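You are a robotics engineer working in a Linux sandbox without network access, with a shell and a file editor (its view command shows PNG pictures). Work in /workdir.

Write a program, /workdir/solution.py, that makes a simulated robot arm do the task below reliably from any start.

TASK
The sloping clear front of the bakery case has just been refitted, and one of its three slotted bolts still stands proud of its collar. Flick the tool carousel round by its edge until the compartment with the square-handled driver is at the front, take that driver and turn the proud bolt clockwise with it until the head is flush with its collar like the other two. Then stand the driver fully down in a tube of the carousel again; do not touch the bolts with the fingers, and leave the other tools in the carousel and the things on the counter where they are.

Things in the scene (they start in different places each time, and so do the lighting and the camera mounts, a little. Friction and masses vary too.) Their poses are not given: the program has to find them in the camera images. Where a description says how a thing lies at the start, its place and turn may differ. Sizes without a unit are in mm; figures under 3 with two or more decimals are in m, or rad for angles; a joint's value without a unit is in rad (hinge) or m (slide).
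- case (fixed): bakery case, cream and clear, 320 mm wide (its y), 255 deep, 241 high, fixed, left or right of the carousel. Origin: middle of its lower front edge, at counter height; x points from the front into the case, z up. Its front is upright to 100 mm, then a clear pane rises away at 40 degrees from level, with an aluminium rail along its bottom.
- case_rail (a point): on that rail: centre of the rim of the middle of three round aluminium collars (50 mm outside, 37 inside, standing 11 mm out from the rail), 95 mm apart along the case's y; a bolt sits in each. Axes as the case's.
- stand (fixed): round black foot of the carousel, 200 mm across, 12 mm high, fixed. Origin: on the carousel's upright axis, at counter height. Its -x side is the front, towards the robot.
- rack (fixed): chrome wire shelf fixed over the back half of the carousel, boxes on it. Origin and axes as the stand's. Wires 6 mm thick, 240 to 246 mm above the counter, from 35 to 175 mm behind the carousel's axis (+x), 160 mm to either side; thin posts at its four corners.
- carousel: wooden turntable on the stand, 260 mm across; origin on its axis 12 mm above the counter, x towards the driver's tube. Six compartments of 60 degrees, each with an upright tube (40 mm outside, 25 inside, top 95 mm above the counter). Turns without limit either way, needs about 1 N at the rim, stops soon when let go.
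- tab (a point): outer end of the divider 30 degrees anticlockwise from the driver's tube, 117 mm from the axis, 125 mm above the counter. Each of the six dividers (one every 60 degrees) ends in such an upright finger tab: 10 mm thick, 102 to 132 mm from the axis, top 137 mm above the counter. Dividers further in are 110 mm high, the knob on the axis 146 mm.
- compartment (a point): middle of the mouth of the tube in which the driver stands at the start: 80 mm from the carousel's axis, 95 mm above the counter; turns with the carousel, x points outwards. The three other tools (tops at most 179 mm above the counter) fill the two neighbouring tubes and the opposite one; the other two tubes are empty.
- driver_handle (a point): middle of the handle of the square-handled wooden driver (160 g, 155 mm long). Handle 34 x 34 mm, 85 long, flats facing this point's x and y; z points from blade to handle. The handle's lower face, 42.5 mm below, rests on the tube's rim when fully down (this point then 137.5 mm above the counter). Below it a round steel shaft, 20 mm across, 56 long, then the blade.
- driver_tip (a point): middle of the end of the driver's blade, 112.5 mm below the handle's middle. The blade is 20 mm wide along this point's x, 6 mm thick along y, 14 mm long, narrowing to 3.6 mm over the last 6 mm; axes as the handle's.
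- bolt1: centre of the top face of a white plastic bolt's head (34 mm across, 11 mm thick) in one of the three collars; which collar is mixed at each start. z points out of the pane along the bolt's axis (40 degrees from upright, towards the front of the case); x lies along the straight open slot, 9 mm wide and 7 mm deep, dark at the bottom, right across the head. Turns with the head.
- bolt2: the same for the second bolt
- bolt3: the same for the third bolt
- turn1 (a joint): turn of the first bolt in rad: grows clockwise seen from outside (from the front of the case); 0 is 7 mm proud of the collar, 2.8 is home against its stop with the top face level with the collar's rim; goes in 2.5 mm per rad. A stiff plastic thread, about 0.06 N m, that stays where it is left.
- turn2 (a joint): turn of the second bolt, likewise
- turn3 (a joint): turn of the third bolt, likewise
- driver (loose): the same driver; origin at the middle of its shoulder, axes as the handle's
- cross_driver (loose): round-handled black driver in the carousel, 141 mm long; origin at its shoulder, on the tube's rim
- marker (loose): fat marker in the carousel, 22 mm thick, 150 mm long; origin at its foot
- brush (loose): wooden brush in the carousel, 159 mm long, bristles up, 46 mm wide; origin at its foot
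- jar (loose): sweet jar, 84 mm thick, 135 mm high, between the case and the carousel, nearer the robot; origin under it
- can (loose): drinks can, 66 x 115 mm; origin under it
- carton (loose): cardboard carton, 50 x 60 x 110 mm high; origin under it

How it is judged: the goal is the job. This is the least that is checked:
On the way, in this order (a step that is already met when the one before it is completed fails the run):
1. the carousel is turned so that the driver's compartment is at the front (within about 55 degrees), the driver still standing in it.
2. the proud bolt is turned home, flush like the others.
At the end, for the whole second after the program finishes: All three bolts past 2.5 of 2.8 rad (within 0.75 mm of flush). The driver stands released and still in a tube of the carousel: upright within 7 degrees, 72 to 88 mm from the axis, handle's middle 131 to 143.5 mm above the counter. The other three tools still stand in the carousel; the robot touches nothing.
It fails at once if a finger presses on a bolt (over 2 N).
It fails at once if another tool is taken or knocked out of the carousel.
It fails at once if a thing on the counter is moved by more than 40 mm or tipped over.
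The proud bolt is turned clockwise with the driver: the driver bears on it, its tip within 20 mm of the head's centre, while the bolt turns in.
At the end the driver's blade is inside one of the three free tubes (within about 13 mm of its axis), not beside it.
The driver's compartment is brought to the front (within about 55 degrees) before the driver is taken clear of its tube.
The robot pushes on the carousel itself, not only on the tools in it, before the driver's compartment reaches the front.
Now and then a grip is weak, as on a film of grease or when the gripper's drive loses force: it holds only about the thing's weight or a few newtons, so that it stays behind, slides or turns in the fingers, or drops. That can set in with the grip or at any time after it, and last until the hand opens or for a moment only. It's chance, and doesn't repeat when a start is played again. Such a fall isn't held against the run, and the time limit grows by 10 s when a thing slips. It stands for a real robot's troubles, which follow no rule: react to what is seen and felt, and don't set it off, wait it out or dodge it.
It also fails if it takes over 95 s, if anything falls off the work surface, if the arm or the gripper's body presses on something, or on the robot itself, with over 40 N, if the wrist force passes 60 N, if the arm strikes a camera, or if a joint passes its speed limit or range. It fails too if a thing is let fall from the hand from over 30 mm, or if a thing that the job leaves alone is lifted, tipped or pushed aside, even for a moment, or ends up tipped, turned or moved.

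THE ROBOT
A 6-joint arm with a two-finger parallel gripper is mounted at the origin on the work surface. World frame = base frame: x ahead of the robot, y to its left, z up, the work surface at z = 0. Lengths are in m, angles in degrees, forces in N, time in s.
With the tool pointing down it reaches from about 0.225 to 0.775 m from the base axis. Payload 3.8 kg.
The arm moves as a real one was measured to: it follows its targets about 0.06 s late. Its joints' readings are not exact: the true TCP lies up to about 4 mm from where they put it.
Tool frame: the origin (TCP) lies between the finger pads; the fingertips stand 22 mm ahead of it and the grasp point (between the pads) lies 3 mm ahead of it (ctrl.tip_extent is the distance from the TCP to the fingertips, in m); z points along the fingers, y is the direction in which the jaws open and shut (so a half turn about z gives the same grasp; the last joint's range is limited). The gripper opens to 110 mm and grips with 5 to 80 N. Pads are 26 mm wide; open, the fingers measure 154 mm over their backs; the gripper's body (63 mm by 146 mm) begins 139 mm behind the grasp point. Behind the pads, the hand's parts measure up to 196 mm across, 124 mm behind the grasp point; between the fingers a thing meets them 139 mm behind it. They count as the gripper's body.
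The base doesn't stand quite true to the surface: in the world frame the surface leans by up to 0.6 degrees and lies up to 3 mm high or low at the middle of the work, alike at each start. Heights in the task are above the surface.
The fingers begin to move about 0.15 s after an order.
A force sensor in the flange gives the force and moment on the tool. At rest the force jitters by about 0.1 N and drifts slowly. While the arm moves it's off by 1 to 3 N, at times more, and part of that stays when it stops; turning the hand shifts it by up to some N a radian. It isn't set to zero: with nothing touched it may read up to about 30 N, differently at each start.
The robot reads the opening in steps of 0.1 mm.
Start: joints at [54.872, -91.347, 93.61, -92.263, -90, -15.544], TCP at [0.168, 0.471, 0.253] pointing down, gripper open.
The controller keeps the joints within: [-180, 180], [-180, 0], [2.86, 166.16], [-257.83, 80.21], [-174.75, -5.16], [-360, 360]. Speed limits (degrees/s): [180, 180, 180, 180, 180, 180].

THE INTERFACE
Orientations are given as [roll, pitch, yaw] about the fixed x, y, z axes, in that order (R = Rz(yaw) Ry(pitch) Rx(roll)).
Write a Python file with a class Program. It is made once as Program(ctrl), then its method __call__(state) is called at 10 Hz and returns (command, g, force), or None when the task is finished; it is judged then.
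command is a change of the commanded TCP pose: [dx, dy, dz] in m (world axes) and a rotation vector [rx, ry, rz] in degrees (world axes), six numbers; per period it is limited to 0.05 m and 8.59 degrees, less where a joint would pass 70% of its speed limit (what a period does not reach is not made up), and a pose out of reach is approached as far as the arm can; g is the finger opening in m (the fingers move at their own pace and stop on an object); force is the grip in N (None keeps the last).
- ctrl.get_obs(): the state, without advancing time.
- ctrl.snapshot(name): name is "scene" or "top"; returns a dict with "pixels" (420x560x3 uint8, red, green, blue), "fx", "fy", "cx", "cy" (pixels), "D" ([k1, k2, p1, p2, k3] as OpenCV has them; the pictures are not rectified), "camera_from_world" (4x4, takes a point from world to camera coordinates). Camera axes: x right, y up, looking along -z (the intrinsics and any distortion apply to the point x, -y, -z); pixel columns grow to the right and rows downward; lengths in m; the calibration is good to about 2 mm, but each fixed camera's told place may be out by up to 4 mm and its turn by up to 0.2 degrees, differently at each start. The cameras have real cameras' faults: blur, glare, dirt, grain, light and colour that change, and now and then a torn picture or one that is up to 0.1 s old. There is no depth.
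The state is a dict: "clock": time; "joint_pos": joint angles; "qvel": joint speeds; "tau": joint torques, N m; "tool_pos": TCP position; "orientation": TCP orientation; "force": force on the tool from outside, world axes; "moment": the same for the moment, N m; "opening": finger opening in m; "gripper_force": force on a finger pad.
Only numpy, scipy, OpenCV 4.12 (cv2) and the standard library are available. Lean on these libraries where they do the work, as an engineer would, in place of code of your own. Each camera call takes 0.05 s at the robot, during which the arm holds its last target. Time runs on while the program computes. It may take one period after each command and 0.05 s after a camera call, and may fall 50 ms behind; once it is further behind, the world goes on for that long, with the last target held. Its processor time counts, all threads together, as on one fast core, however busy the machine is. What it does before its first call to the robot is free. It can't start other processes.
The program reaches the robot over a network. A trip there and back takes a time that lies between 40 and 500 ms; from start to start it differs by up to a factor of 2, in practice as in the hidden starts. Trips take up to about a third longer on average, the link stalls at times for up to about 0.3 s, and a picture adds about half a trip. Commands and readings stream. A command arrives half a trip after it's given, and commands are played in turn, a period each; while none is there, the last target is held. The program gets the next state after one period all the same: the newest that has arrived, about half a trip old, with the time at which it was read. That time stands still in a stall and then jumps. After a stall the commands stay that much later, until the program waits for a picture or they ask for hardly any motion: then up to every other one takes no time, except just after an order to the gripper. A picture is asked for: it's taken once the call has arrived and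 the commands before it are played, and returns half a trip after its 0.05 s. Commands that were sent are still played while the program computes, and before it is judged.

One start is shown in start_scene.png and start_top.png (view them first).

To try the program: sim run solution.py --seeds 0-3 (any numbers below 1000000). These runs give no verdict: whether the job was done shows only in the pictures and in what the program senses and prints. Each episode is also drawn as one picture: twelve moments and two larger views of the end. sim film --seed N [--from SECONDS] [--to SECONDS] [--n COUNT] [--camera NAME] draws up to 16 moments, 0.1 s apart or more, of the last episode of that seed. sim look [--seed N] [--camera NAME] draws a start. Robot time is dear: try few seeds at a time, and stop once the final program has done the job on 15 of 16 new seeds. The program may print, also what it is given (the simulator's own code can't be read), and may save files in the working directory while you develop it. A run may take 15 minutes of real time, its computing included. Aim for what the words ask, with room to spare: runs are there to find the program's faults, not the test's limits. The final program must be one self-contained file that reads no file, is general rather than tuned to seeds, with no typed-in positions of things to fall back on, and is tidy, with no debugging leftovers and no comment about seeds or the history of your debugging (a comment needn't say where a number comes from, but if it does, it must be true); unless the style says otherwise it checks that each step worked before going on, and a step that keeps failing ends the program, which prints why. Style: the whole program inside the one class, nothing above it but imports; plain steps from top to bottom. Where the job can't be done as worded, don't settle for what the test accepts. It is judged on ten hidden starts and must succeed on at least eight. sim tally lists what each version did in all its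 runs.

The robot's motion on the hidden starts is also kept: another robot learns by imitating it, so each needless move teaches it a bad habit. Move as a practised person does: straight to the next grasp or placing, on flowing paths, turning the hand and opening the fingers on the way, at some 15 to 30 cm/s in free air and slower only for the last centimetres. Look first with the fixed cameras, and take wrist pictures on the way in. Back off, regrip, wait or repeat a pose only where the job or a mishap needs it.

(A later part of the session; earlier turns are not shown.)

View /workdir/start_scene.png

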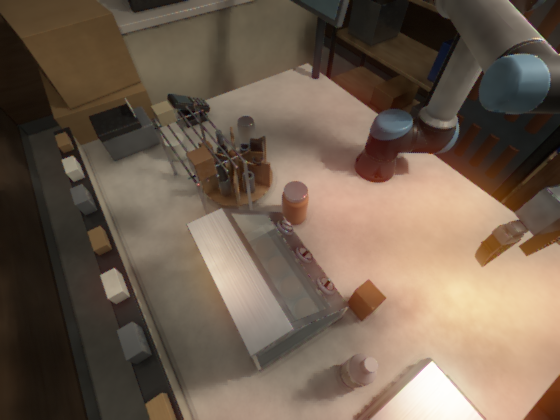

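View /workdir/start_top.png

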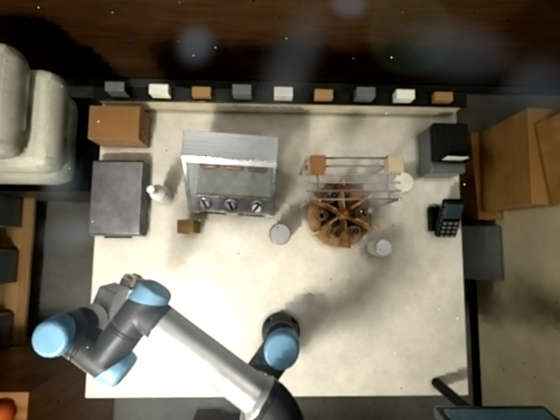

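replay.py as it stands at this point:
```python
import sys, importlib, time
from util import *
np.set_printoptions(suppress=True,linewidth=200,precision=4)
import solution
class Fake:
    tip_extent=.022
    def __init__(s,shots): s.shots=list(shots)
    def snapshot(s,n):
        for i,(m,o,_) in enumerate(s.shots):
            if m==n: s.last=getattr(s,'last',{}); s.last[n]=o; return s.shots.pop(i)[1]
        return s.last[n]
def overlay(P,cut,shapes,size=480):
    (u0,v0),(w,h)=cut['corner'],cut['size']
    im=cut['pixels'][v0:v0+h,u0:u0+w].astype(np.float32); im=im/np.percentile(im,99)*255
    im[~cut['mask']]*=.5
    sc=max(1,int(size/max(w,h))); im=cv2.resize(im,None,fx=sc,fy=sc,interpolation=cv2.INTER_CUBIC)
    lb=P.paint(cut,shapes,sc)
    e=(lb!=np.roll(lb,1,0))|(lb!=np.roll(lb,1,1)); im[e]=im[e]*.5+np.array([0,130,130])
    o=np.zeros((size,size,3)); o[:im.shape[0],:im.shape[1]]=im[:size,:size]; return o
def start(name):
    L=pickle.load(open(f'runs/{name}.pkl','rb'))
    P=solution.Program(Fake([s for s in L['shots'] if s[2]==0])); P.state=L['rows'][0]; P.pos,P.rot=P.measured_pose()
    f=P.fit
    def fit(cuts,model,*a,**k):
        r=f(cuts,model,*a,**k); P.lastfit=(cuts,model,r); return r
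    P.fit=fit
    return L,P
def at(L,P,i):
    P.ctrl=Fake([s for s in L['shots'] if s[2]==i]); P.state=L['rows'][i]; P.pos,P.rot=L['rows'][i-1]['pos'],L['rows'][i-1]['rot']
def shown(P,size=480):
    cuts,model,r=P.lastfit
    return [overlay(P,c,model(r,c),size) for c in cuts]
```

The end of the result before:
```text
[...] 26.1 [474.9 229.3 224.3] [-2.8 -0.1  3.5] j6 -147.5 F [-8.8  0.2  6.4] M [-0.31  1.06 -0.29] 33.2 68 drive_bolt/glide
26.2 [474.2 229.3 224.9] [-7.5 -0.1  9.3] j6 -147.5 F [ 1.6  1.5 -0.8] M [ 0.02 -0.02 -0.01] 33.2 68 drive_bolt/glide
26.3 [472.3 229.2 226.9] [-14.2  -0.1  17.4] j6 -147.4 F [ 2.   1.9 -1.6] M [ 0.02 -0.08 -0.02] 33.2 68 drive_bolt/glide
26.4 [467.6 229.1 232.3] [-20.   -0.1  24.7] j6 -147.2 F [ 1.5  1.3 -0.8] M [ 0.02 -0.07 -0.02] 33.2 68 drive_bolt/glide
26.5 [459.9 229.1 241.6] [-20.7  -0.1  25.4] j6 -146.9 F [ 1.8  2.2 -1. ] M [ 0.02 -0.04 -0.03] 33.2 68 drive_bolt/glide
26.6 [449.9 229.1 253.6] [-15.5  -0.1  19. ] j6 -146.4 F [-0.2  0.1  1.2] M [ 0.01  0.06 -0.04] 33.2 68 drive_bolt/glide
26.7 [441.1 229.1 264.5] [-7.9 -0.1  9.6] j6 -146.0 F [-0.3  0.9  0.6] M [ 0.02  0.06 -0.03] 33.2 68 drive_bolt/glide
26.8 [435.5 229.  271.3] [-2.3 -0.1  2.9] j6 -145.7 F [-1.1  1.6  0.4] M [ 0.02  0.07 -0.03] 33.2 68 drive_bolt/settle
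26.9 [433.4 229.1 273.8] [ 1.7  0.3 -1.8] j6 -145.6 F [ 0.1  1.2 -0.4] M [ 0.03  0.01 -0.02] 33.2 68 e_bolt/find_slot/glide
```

```bash
cd /workdir && cat > r8.py <<'E'
from replay import *
def tips(n,which=None):
    L,P=start(n); P.survey(); out=[]
    for k,e in enumerate([e for e in L['ev'] if e[0]=='find_tip']):
        if which and k not in which: continue
        at(L,P,e[1]); b=e[3]
        for a in ('hand_error','held','first_held','slipped'): setattr(P,a,b[a])
        fits=[]; f=P.fit
        def fit(c,m,*a,**kk):
            r=f(c,m,*a,**kk); fits.append((c,m,r)); return r
        P.fit=fit; P.find_tip(P.look(1),P.rail_shifts); P.fit=f
        print(n,k,P.crosswise,[(np.round(r*1e3,1),[round(P.misfit([x],m,r),3) for x in c]) for c,m,r in fits[-2:]])
        for i in (0,1):
            c,m,r=fits[0]; out.append(overlay(P,c[i],m(r,c[i]),240))
            c,m,r=fits[-1]; out.append(overlay(P,c[i],[(0,m(r,c[i])[0][1])],240))
            c,m,r=fits[-2]; out.append(overlay(P,c[i],m(r,c[i]),240))
    return out
if __name__=='__main__': save('t.png',grid(tips('k6218',[0,1,2,5,6]),6))
E
python r8.py
```

View /workdir/t.png

```text
k6218 0 True [(array([  3.1,   2.8,  -3.6,   4.9, 108.2,  14.4]), [np.float32(-1.115), np.float32(-1.573)]), (array([  2.3,   2.7,  -3. ,   4.9, 105.7,  14.4]), [np.float32(-1.243), np.float32(-1.485)])]
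k6218 1 False [(array([  0.6,   3.1,  -1.6,   4.9, 114.8,   4.5]), [np.float32(-0.878), np.float32(-1.361)]), (array([  0.8,   3.4,  -1.2,   4.9, 113.4,   4.5]), [np.float32(-0.919), np.float32(-1.197)])]
k6218 2 True [(array([  1.7,   3.6,  -0.9,   4.9, 113. ,   8. ]), [np.float32(-1.059), np.float32(-1.655)]), (array([  1.3,   3.6,   0. ,   4.9, 112.3,   8. ]), [np.float32(-1.145), np.float32(-1.608)])]
k6218 5 True [(array([  0.4,   2.7,  -1.8,   2.4, 112.3,  -9.5]), [np.float32(-1.168), np.float32(-1.45)]), (array([  0.4,   2.6,  -1.4,   2.4, 109.2,  -9.5]), [np.float32(-1.335), np.float32(-1.392)])]
k6218 6 False [(array([  0.3,   3.3,  -0.3,   3.1, 114.5, -14. ]), [np.float32(-1.167), np.float32(-1.468)]), (array([  0.3,   3.4,  -0.3,   3.1, 113.2, -14. ]), [np.float32(-1.23), np.float32(-1.365)])]
```

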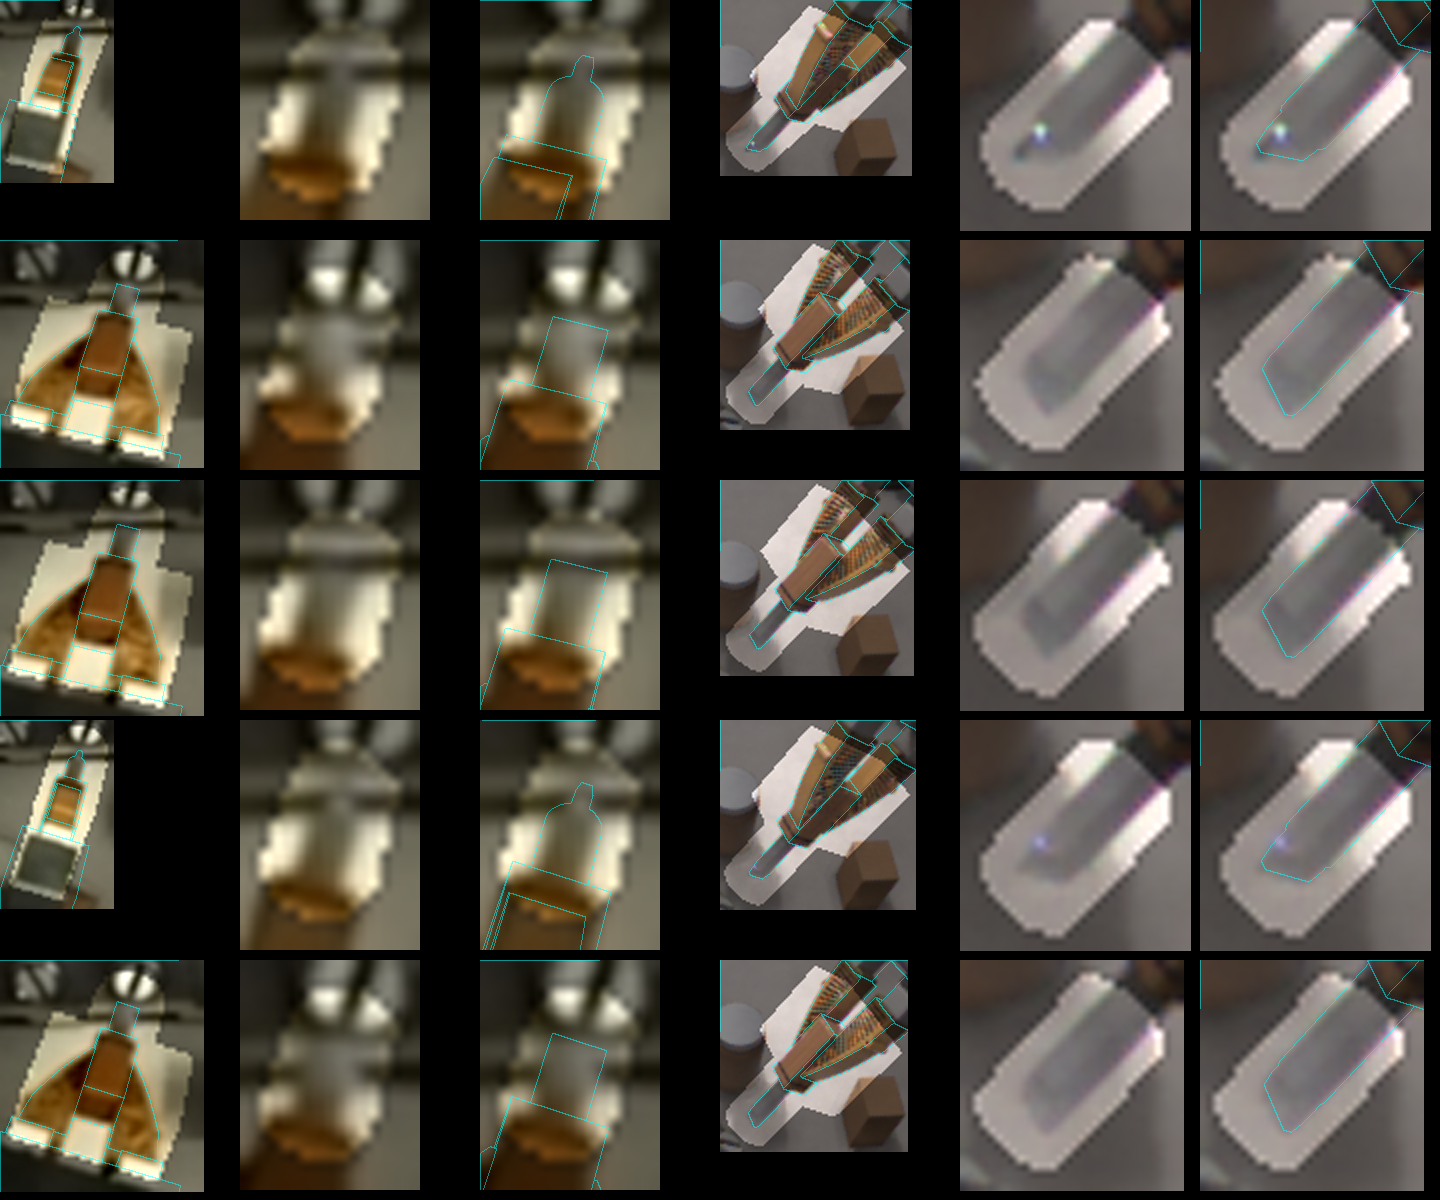

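```bash
cd /workdir && sim film --seed 305 --from 98 --to 104.1 --n 12; ls -t runs | head -40; cat > r9.py <<'E'
from replay import *
import glob,os
from multiprocessing import Pool
def one(n):
  try:
    L,P=start(n); P.survey(); o=[]
    cc=[e for e in L['ev'] if e[0]=='check_carousel']
    g=[r for r in L['rows'] if r['where'].startswith('drive_bolt')][0]
    for k,e in enumerate([e for e in L['ev'] if e[0]=='find_tip'][:3]):
        at(L,P,e[1]); b=e[3]
        if k==0: tw=np.degrees(P.wrap(2*(np.arctan2(g['rot'][1,1],g['rot'][0,1])-b['wheel'][2]))/2)
        for a in ('hand_error','held','first_held','slipped'): setattr(P,a,b[a])
        fits=[]; f=P.fit
        def fit(c,m,*a,**kk):
            r=f(c,m,*a,**kk); fits.append((c,m,r)); return r
        P.fit=fit; P.find_tip(P.look(1),P.rail_shifts); P.fit=f
        d=np.array([[P.misfit([x],m,r) for x in c] for c,m,r in fits[-2:]])
        o.append(f"{(d[1]-d[0]).round(2)} {fits[-2][2][4]*1e3:.0f}/{fits[-1][2][4]*1e3:.0f}")
    return f"{n:6} tw {tw:4.0f} y {P.bolt[0][1]:5.2f} "+'  |  '.join(o)
  except Exception as ex: return f'{n} {ex!r}'
N=[os.path.basename(f)[:-4] for f in sorted(glob.glob('runs/*.pkl'),key=os.path.getmtime)]
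print('\n'.join(Pool(4).map(one,N)))
E
python r9.py
```

```text
picture: /workdir/pics/part_1_305.png
k6218.pkl
k9343.pkl
k3507.pkl
k1722.pkl
k4358.pkl
k8695.pkl
k9461.pkl
k714.pkl
k1973.pkl
k2969.pkl
k7308.pkl
k1723.pkl
k2391.pkl
k5588.pkl
k2638.pkl
k8395.pkl
k8048.pkl
k220.pkl
k7984.pkl
k4142.pkl
k7771.pkl
k1132.pkl
k1744.pkl
k5942.pkl
k5507.pkl
k8911.pkl
s1.pkl
s0.pkl
s3.pkl
s5.pkl
s4.pkl
s2.pkl
s2 UnboundLocalError("cannot access local variable 'tw' where it is not associated with a value")
s4 UnboundLocalError("cannot access local variable 'tw' where it is not associated with a value")
s5 UnboundLocalError("cannot access local variable 'tw' where it is not associated with a value")
s3 UnboundLocalError("cannot access local variable 'tw' where it is not associated with a value")
s0 KeyError('slipped')
s1 KeyError('slipped')
k8911  tw   44 y -0.15 [ 0.   -0.21] 114/116  |  [-0.16 -0.19] 117/118  |  [-0.06 -0.28] 116/118
k5507  tw   30 y  0.20 [0.16 0.35] 114/115  |  [-0.01  0.62] 117/115
k5942  tw  -32 y  0.17 [0.08 0.51] 117/119  |  [0.01 0.42] 120/118
k1744  tw  -15 y -0.33 [-0.07  0.33] 116/115  |  [0.05 0.07] 116/115
k1132  tw  -24 y  0.16 [0.01 0.07] 118/116  |  [0.05 0.07] 121/120
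k7771  tw   20 y -0.18 [0.41 0.3 ] 114/113  |  [0.14 0.27] 113/111
k4142  tw   15 y -0.16 [0.04 0.01] 112/111  |  [0.08 0.06] 112/111  |  [0.02 0.21] 113/110
k7984  tw   15 y  0.15 [-0.14  0.44] 113/111  |  [-0.14  0.41] 121/117  |  [0.   0.05] 113/114
k220   tw  -19 y  0.06 [0.05 0.07] 112/112  |  [0.03 0.15] 116/114
k8048  tw  -21 y -0.31 [0.01 0.63] 115/116  |  [0.15 0.6 ] 118/117  |  [0.11 0.26] 116/115
k8395  tw   36 y -0.24 [0.11 0.44] 116/117  |  [0.1  0.29] 118/117
k2638  tw   -6 y  0.33 [-0.11  0.19] 116/113  |  [-0.08  0.24] 120/117
k5588  tw  -19 y  0.23 [-0.05  0.67] 120/121  |  [-0.02  0.66] 123/122
k2391  tw   34 y  0.17 [-0.04  0.26] 114/113  |  [-0.02  0.53] 116/115
k1723  tw   45 y -0.18 [0.13 0.35] 112/115  |  [-0.02  0.12] 109/110
k7308  tw  -16 y -0.19 [0.06 0.31] 114/115  |  [0.04 0.31] 114/114
k2969  tw  -38 y  0.22 [ 0.04 -0.25] 115/115  |  [ 0.04 -0.21] 114/114  |  [-0.1  -0.31] 105/109
k1973  tw  -34 y -0.13 [-0.03  0.36] 114/114  |  [-0.02  0.35] 117/115
k714   tw  -32 y  0.13 [0.05 0.07] 146/145  |  [-0.02  0.07] 152/154  |  [-0.01  0.07] 117/117
k9461  tw  -43 y -0.16 [0.31 0.4 ] 115/114  |  [0.16 0.22] 116/115
k8695  tw   32 y -0.24 [0.2  0.36] 117/118  |  [0.   0.26] 115/115
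k4358  tw  -40 y -0.33 [0.04 0.36] 116/117  |  [0.   0.15] 116/115
k1722  tw   26 y -0.14 [0.34 0.41] 115/116  |  [0.18 0.41] 115/113  |  [0.   0.41] 121/118
k3507  tw   45 y  0.29 [ 0.02 -0.51] 119/119  |  [ 0.01 -0.43] 120/122  |  [ 0.04 -0.62] 118/120
k9343  tw  -20 y  0.33 [ 0.51 -0.01] 113/113  |  [0.33 0.11] 117/115
k6218  tw  -28 y  0.24 [-0.13  0.09] 108/106  |  [-0.04  0.16] 115/113  |  [-0.09  0.05] 113/112
```

View /workdir/pics/part_1_305.png

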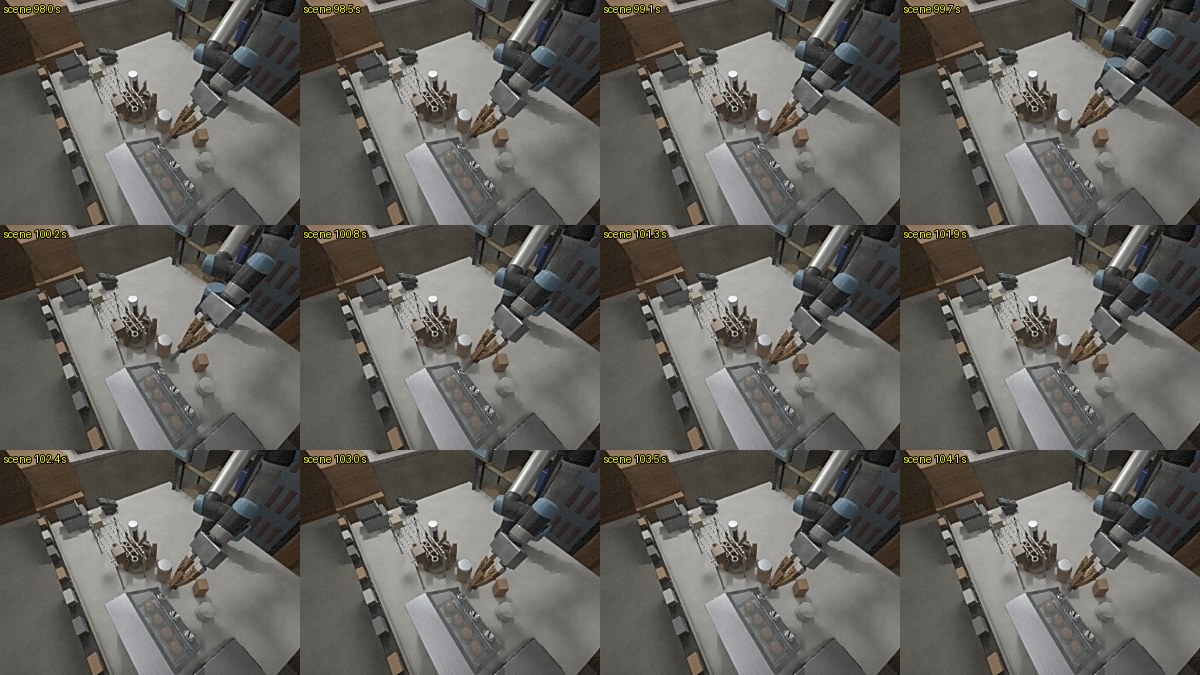

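```bash
cd /workdir && python - <<'E'
import pickle,numpy as np
L=pickle.load(open('runs/k6218.pkl','rb')); R=L['rows']
F=np.array([r['force'] for r in R]); z=np.median(F,0); n=np.linalg.norm(F-z,axis=1)
for i in range(1,len(R)-1):
    if n[i]>14 and n[i]>=n[i-1] and n[i]>n[i+1]: print(round(R[i]['clock'],1),(F[i]-z).round(0),(R[i]['tool_pos']*1e3).round(1),R[i]['opening'],R[i]['where'])
E
sim film --seed 305 --from 102.9 --to 104.2 --n 8 --camera top
```

```text
21.5 [-17.  -1.  14.] [477.  235.9 225.4] 0.033227 drive_bolt/find_slot/glide
22.5 [-16.  -2.  13.] [477.9 239.3 226.2] 0.033227 drive_bolt/find_slot/glide
23.6 [-16.  -1.  13.] [476.2 232.7 224.7] 0.033227 drive_bolt/find_slot/glide
24.8 [-14.  -2.  13.] [478.8 242.6 226.9] 0.033227 drive_bolt/find_slot/glide
26.0 [-16.  -1.  12.] [475.4 229.4 224. ] 0.033227 drive_bolt/glide
28.7 [-15.  -1.  12.] [475.7 235.6 224.6] 0.033227 drive_bolt/find_slot/glide
29.7 [-14.  -1.  12.] [476.7 238.8 225.3] 0.033227 drive_bolt/find_slot/glide
30.8 [-15.  -1.  12.] [474.9 232.3 223.8] 0.033227 drive_bolt/find_slot/glide
32.0 [-13.  -0.  11.] [477.6 242.1 226.1] 0.033227 drive_bolt/find_slot/glide
33.2 [-14.  -0.  12.] [473.9 229.  222.9] 0.033227 drive_bolt/glide
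35.8 [-21.  -2.  16.] [475.7 235.5 223.9] 0.033227 drive_bolt/find_slot/glide
36.9 [-21.  -1.  18.] [477.2 238.8 224.8] 0.033227 drive_bolt/find_slot/glide
38.1 [-24.  -2.  19.] [475.3 232.2 223. ] 0.033077999999999996 drive_bolt/find_slot/glide
39.4 [-17.  -1.  17.] [478.3 242.2 225.8] 0.033077999999999996 drive_bolt/find_slot/glide
40.7 [-24.  -1.  18.] [474.3 228.9 222.1] 0.033077999999999996 drive_bolt/glide
48.3 [-4.  1. 15.] [ 422.9 -111.6  141.5] 0.034419 let_go/await_fingers
58.6 [-14.  -1.  11.] [477.9 235.4 226.1] 0.032482 drive_bolt/find_slot/glide
59.6 [-15.  -2.  11.] [479.  238.6 227. ] 0.032482 drive_bolt/find_slot/glide
60.7 [-15.  -1.  12.] [476.9 232.3 225.2] 0.032482 drive_bolt/find_slot/glide
61.9 [-13.  -1.  11.] [480.1 241.8 227.9] 0.032482 drive_bolt/find_slot/glide
63.1 [-14.  -0.  11.] [475.8 229.1 224.2] 0.032482 drive_bolt/glide
65.7 [-18.  -2.  13.] [477.6 235.1 225.6] 0.032482 drive_bolt/find_slot/glide
66.7 [-18.  -2.  13.] [478.8 238.4 226.5] 0.032482 drive_bolt/find_slot/glide
67.8 [-18.  -1.  14.] [476.6 232.  224.6] 0.032482 drive_bolt/find_slot/glide
69.0 [-14.  -1.  12.] [480.  241.6 227.6] 0.032482 drive_bolt/find_slot/glide
70.2 [-17.  -1.  13.] [475.5 228.8 223.7] 0.032482 drive_bolt/glide
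72.8 [-14.  -1.  10.] [478.1 235.  226.3] 0.032482 drive_bolt/find_slot/glide
73.8 [-16.  -1.  12.] [479.3 238.2 227.1] 0.032482 drive_bolt/find_slot/glide
75.0 [-15.  -1.  12.] [477.1 231.9 225.2] 0.032482 drive_bolt/find_slot/glide
76.2 [-13.  -1.  12.] [480.5 241.4 228.2] 0.032482 drive_bolt/find_slot/glide
77.3 [-15.  -1.  12.] [476.  228.7 224.2] 0.032482 drive_bolt/glide
picture: /workdir/pics/part_2_305.png
```

```bash
cd /workdir && cat > r10.py <<'E'
from replay import *
import glob,os
from multiprocessing import Pool
from scipy.spatial.transform import Rotation as Ro
def one(n):
  try:
    L,P=start(n); P.survey(); R=L['rows']
    i0=[i for i,r in enumerate(R) if r['where'].endswith('find_slot/press')][0]
    i1=i0
    while R[i1]['where'].endswith('find_slot/press'): i1+=1
    nxt=R[i1]['where']; c=R[i1-1]
    e=[e for e in L['ev'] if e[0]=='find_tip' and e[1]<=i0][-1]
    at(L,P,e[1]); b=e[3]
    for a in ('hand_error','held','first_held','slipped'): setattr(P,a,b[a])
    fits=[]; f=P.fit
    def fit(c,m,*a,**kk):
        r=f(c,m,*a,**kk); fits.append((c,m,r)); return r
    P.fit=fit; P.find_tip(P.look(1),P.rail_shifts)
    rot=Ro.from_euler('xyz',c['orientation'],degrees=True).as_matrix()
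    cen,pane,turn=P.bolt
    def depth(p):
        tip=c['tool_pos']+p[:3]+rot@P.held_pose(p[3:])[0]
        return -((tip-cen)@pane[:,2]-P.PITCH*(P.HOME-turn))*1e3
    return f"{n:6} depth s1 {depth(fits[0][2]):5.1f} along {depth(fits[1][2]):5.1f} across {depth(fits[2][2]):5.1f} reach {fits[0][2][4]*1e3:.0f} {fits[1][2][4]*1e3:.0f} lateral diff {((fits[1][2]-fits[0][2])[:3]@P.facing(turn)[:,0])*1e3:5.1f} {nxt}"
  except Exception as ex: return f'{n} {ex!r}'
N=[os.path.basename(f)[:-4] for f in sorted(glob.glob('runs/k*.pkl'),key=os.path.getmtime)]
print('\n'.join(Pool(4).map(one,N)))
E
python r10.py
```

```text
k8911  depth s1   3.5 along   4.5 across   5.9 reach 116 117 lateral diff  -1.1 drive_bolt/turn_home
k5507  depth s1   5.8 along   7.4 across   7.4 reach 114 114 lateral diff  -1.2 drive_bolt/turn_home
k5942  depth s1   7.4 along   7.8 across  10.0 reach 117 117 lateral diff  -0.3 drive_bolt/turn_home
k1744  depth s1   6.6 along   6.9 across   5.9 reach 116 116 lateral diff   0.0 drive_bolt/turn_home
k1132  depth s1   6.0 along   7.3 across   4.7 reach 118 118 lateral diff   0.8 drive_bolt/turn_home
k7771  depth s1   4.4 along   5.7 across   4.9 reach 112 114 lateral diff   0.1 drive_bolt/turn_home
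k4142  depth s1   4.6 along   2.8 across   1.7 reach 114 112 lateral diff   0.2 drive_bolt/find_slot/glide
k7984  depth s1   1.4 along   5.4 across   3.1 reach 110 113 lateral diff  -0.7 drive_bolt/turn_home
k220   depth s1   4.0 along   3.4 across   3.2 reach 113 112 lateral diff   0.1 drive_bolt/turn_home
k8048  depth s1   7.6 along   7.2 across   8.8 reach 115 115 lateral diff   1.7 drive_bolt/turn_home
k8395  depth s1   5.4 along   6.3 across   6.8 reach 115 116 lateral diff  -0.1 drive_bolt/turn_home
k2638  depth s1   4.0 along   5.5 across   2.9 reach 115 116 lateral diff  -0.8 drive_bolt/turn_home
k5588  depth s1   5.8 along   6.9 across   5.9 reach 119 120 lateral diff  -0.4 drive_bolt/turn_home
k2391  depth s1   6.1 along   6.6 across   5.7 reach 114 114 lateral diff  -0.2 drive_bolt/turn_home
k1723  depth s1   4.9 along   6.5 across   8.8 reach 111 112 lateral diff  -0.0 drive_bolt/turn_home
k7308  depth s1   7.8 along   7.7 across   8.3 reach 115 114 lateral diff   0.3 drive_bolt/turn_home
k2969  depth s1   6.3 along   5.5 across   7.7 reach 114 114 lateral diff   0.3 drive_bolt/turn_home
k1973  depth s1   6.2 along   6.7 across   6.0 reach 114 114 lateral diff  -0.1 drive_bolt/turn_home
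k714   depth s1   6.1 along   6.1 across   5.6 reach 117 117 lateral diff   0.4 drive_bolt/turn_home
k9461  depth s1   6.1 along   6.8 across   6.7 reach 114 115 lateral diff  -0.2 drive_bolt/turn_home
k8695  depth s1   1.3 along   0.7 across   3.0 reach 117 117 lateral diff   1.6 drive_bolt/find_slot/glide
k4358  depth s1  -0.3 along  -0.6 across   1.2 reach 116 116 lateral diff  -0.4 drive_bolt/find_slot/find_slot/glide
k1722  depth s1   0.9 along   1.0 across   2.4 reach 115 115 lateral diff   0.3 drive_bolt/find_slot/find_slot/glide
k3507  depth s1   4.8 along   5.5 across   7.4 reach 119 120 lateral diff  -0.5 drive_bolt/turn_home
k9343  depth s1   4.9 along   4.8 across   3.8 reach 113 113 lateral diff  -0.4 drive_bolt/turn_home
k6218  depth s1  -2.7 along  -0.8 across  -2.3 reach 113 115 lateral diff   0.0 drive_bolt/find_slot/glide
```

```bash
cd /workdir && python - <<'E'
import cv2,numpy as np
a=cv2.imread('pics/film_104_305.png'); 
b=cv2.resize(a[760:960,800:1000],None,fx=3.5,fy=3.5,interpolation=cv2.INTER_CUBIC)
c=cv2.resize(a[510:650,720:860],(700,700),interpolation=cv2.INTER_CUBIC)
cv2.imwrite('t.png',np.hstack([b,c]))
E
```

View /workdir/t.png

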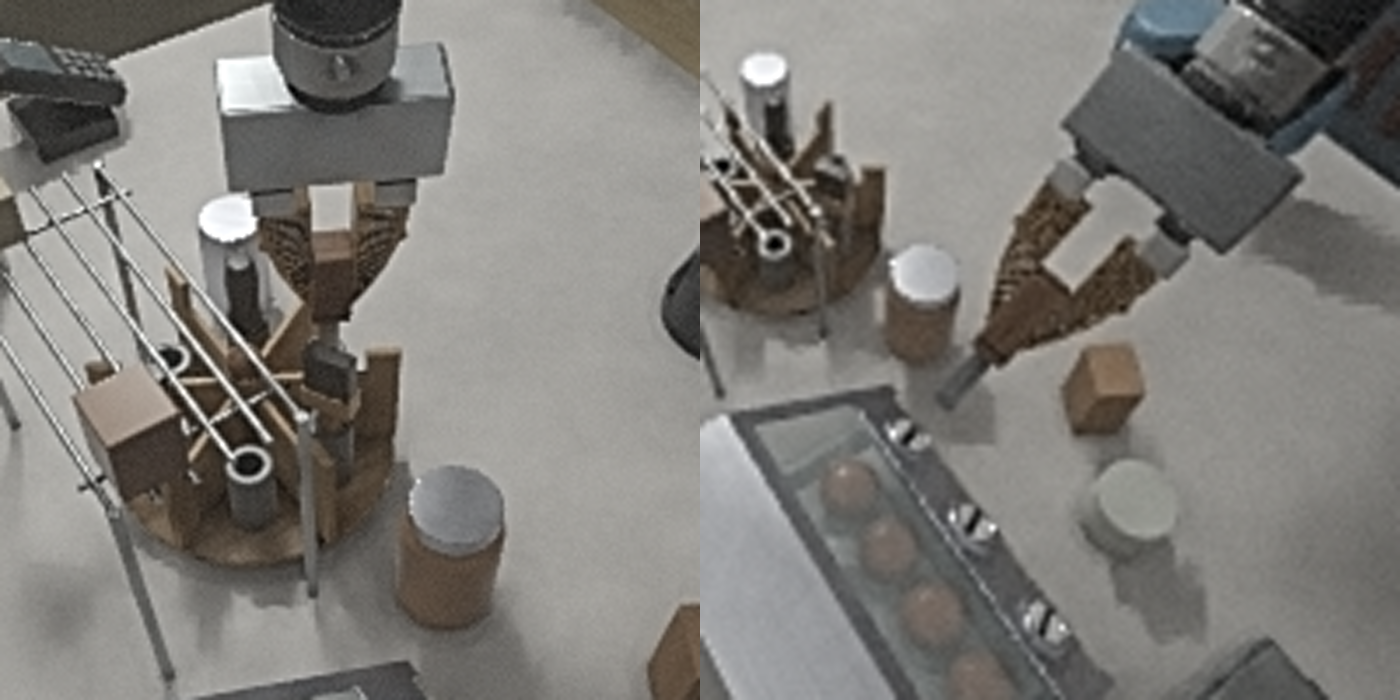

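```bash
cd /workdir && cat > r11.py <<'E'
from replay import *
L,P=start('k9343'); v=P.look(2); print(P.find_carousel(v),P.doubts,P.wheel); cuts,model,r=P.lastfit
for c in cuts: print(P.doubt_per_tube([c],P.wheel))
save('t.png',grid(shown(P,600)+[overlay(P,c,[(0,model(r,c)[0][1])],600) for c in cuts],2))
E
python r11.py; cat p1.py
```

View /workdir/t.png

View /workdir/pics/film_104_306.png

```text
True [-0.5535 -0.4977 -0.552  -0.5067 -0.5001 -0.5238] [ 0.4899 -0.1832  3.9592  0.0798]
[-0.2438 -0.2351 -0.2488 -0.2284 -0.2359 -0.2347]
[-0.3085 -0.2583 -0.3017 -0.2726 -0.2614 -0.2845]
from replay import *
import glob,os
from multiprocessing import Pool
st=pickle.load(open('runs/s0.pkl','rb'))['rows'][0]
def one(k):
    if k[0]=='k': L,P=start(k)
    else:
        d=load(k); P=solution.Program(Fake([(n,o,0) for n in d for o in d[n]])); P.state=st
        f=P.fit
        def fit(cuts,model,*a,**kw):
            r=f(cuts,model,*a,**kw); P.lastfit=(cuts,model,r); return r
        P.fit=fit
    notes=[]; P.note=lambda *a:notes.append(' '.join(str(np.round(x,2)) if not isinstance(x,str) else x for x in a))
    v=P.look(2); t=time.process_time(); a=P.find_carousel(v); o=shown(P,240); t1=time.process_time()-t; b=P.find_bolts(v)
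    return f"{k} {a} {b} {P.wheel[:2].round(3)} {np.degrees(P.wheel[2:]).round()} {np.round(P.wheel_shifts,1).ravel()} {t1:.1f}s {' | '.join(notes)} {P.bolt[2]:.2f}",o
if __name__=='__main__':
    K=sys.argv[1:] or ['k1723']+sorted(os.path.basename(f)[1:-4] for f in glob.glob('data/g*.pkl'))
    R=Pool(4).map(one,K)
    for r in R: print(r[0])
    save('t.png',grid(sum([r[1] for r in R[:32]],[]),8))
```

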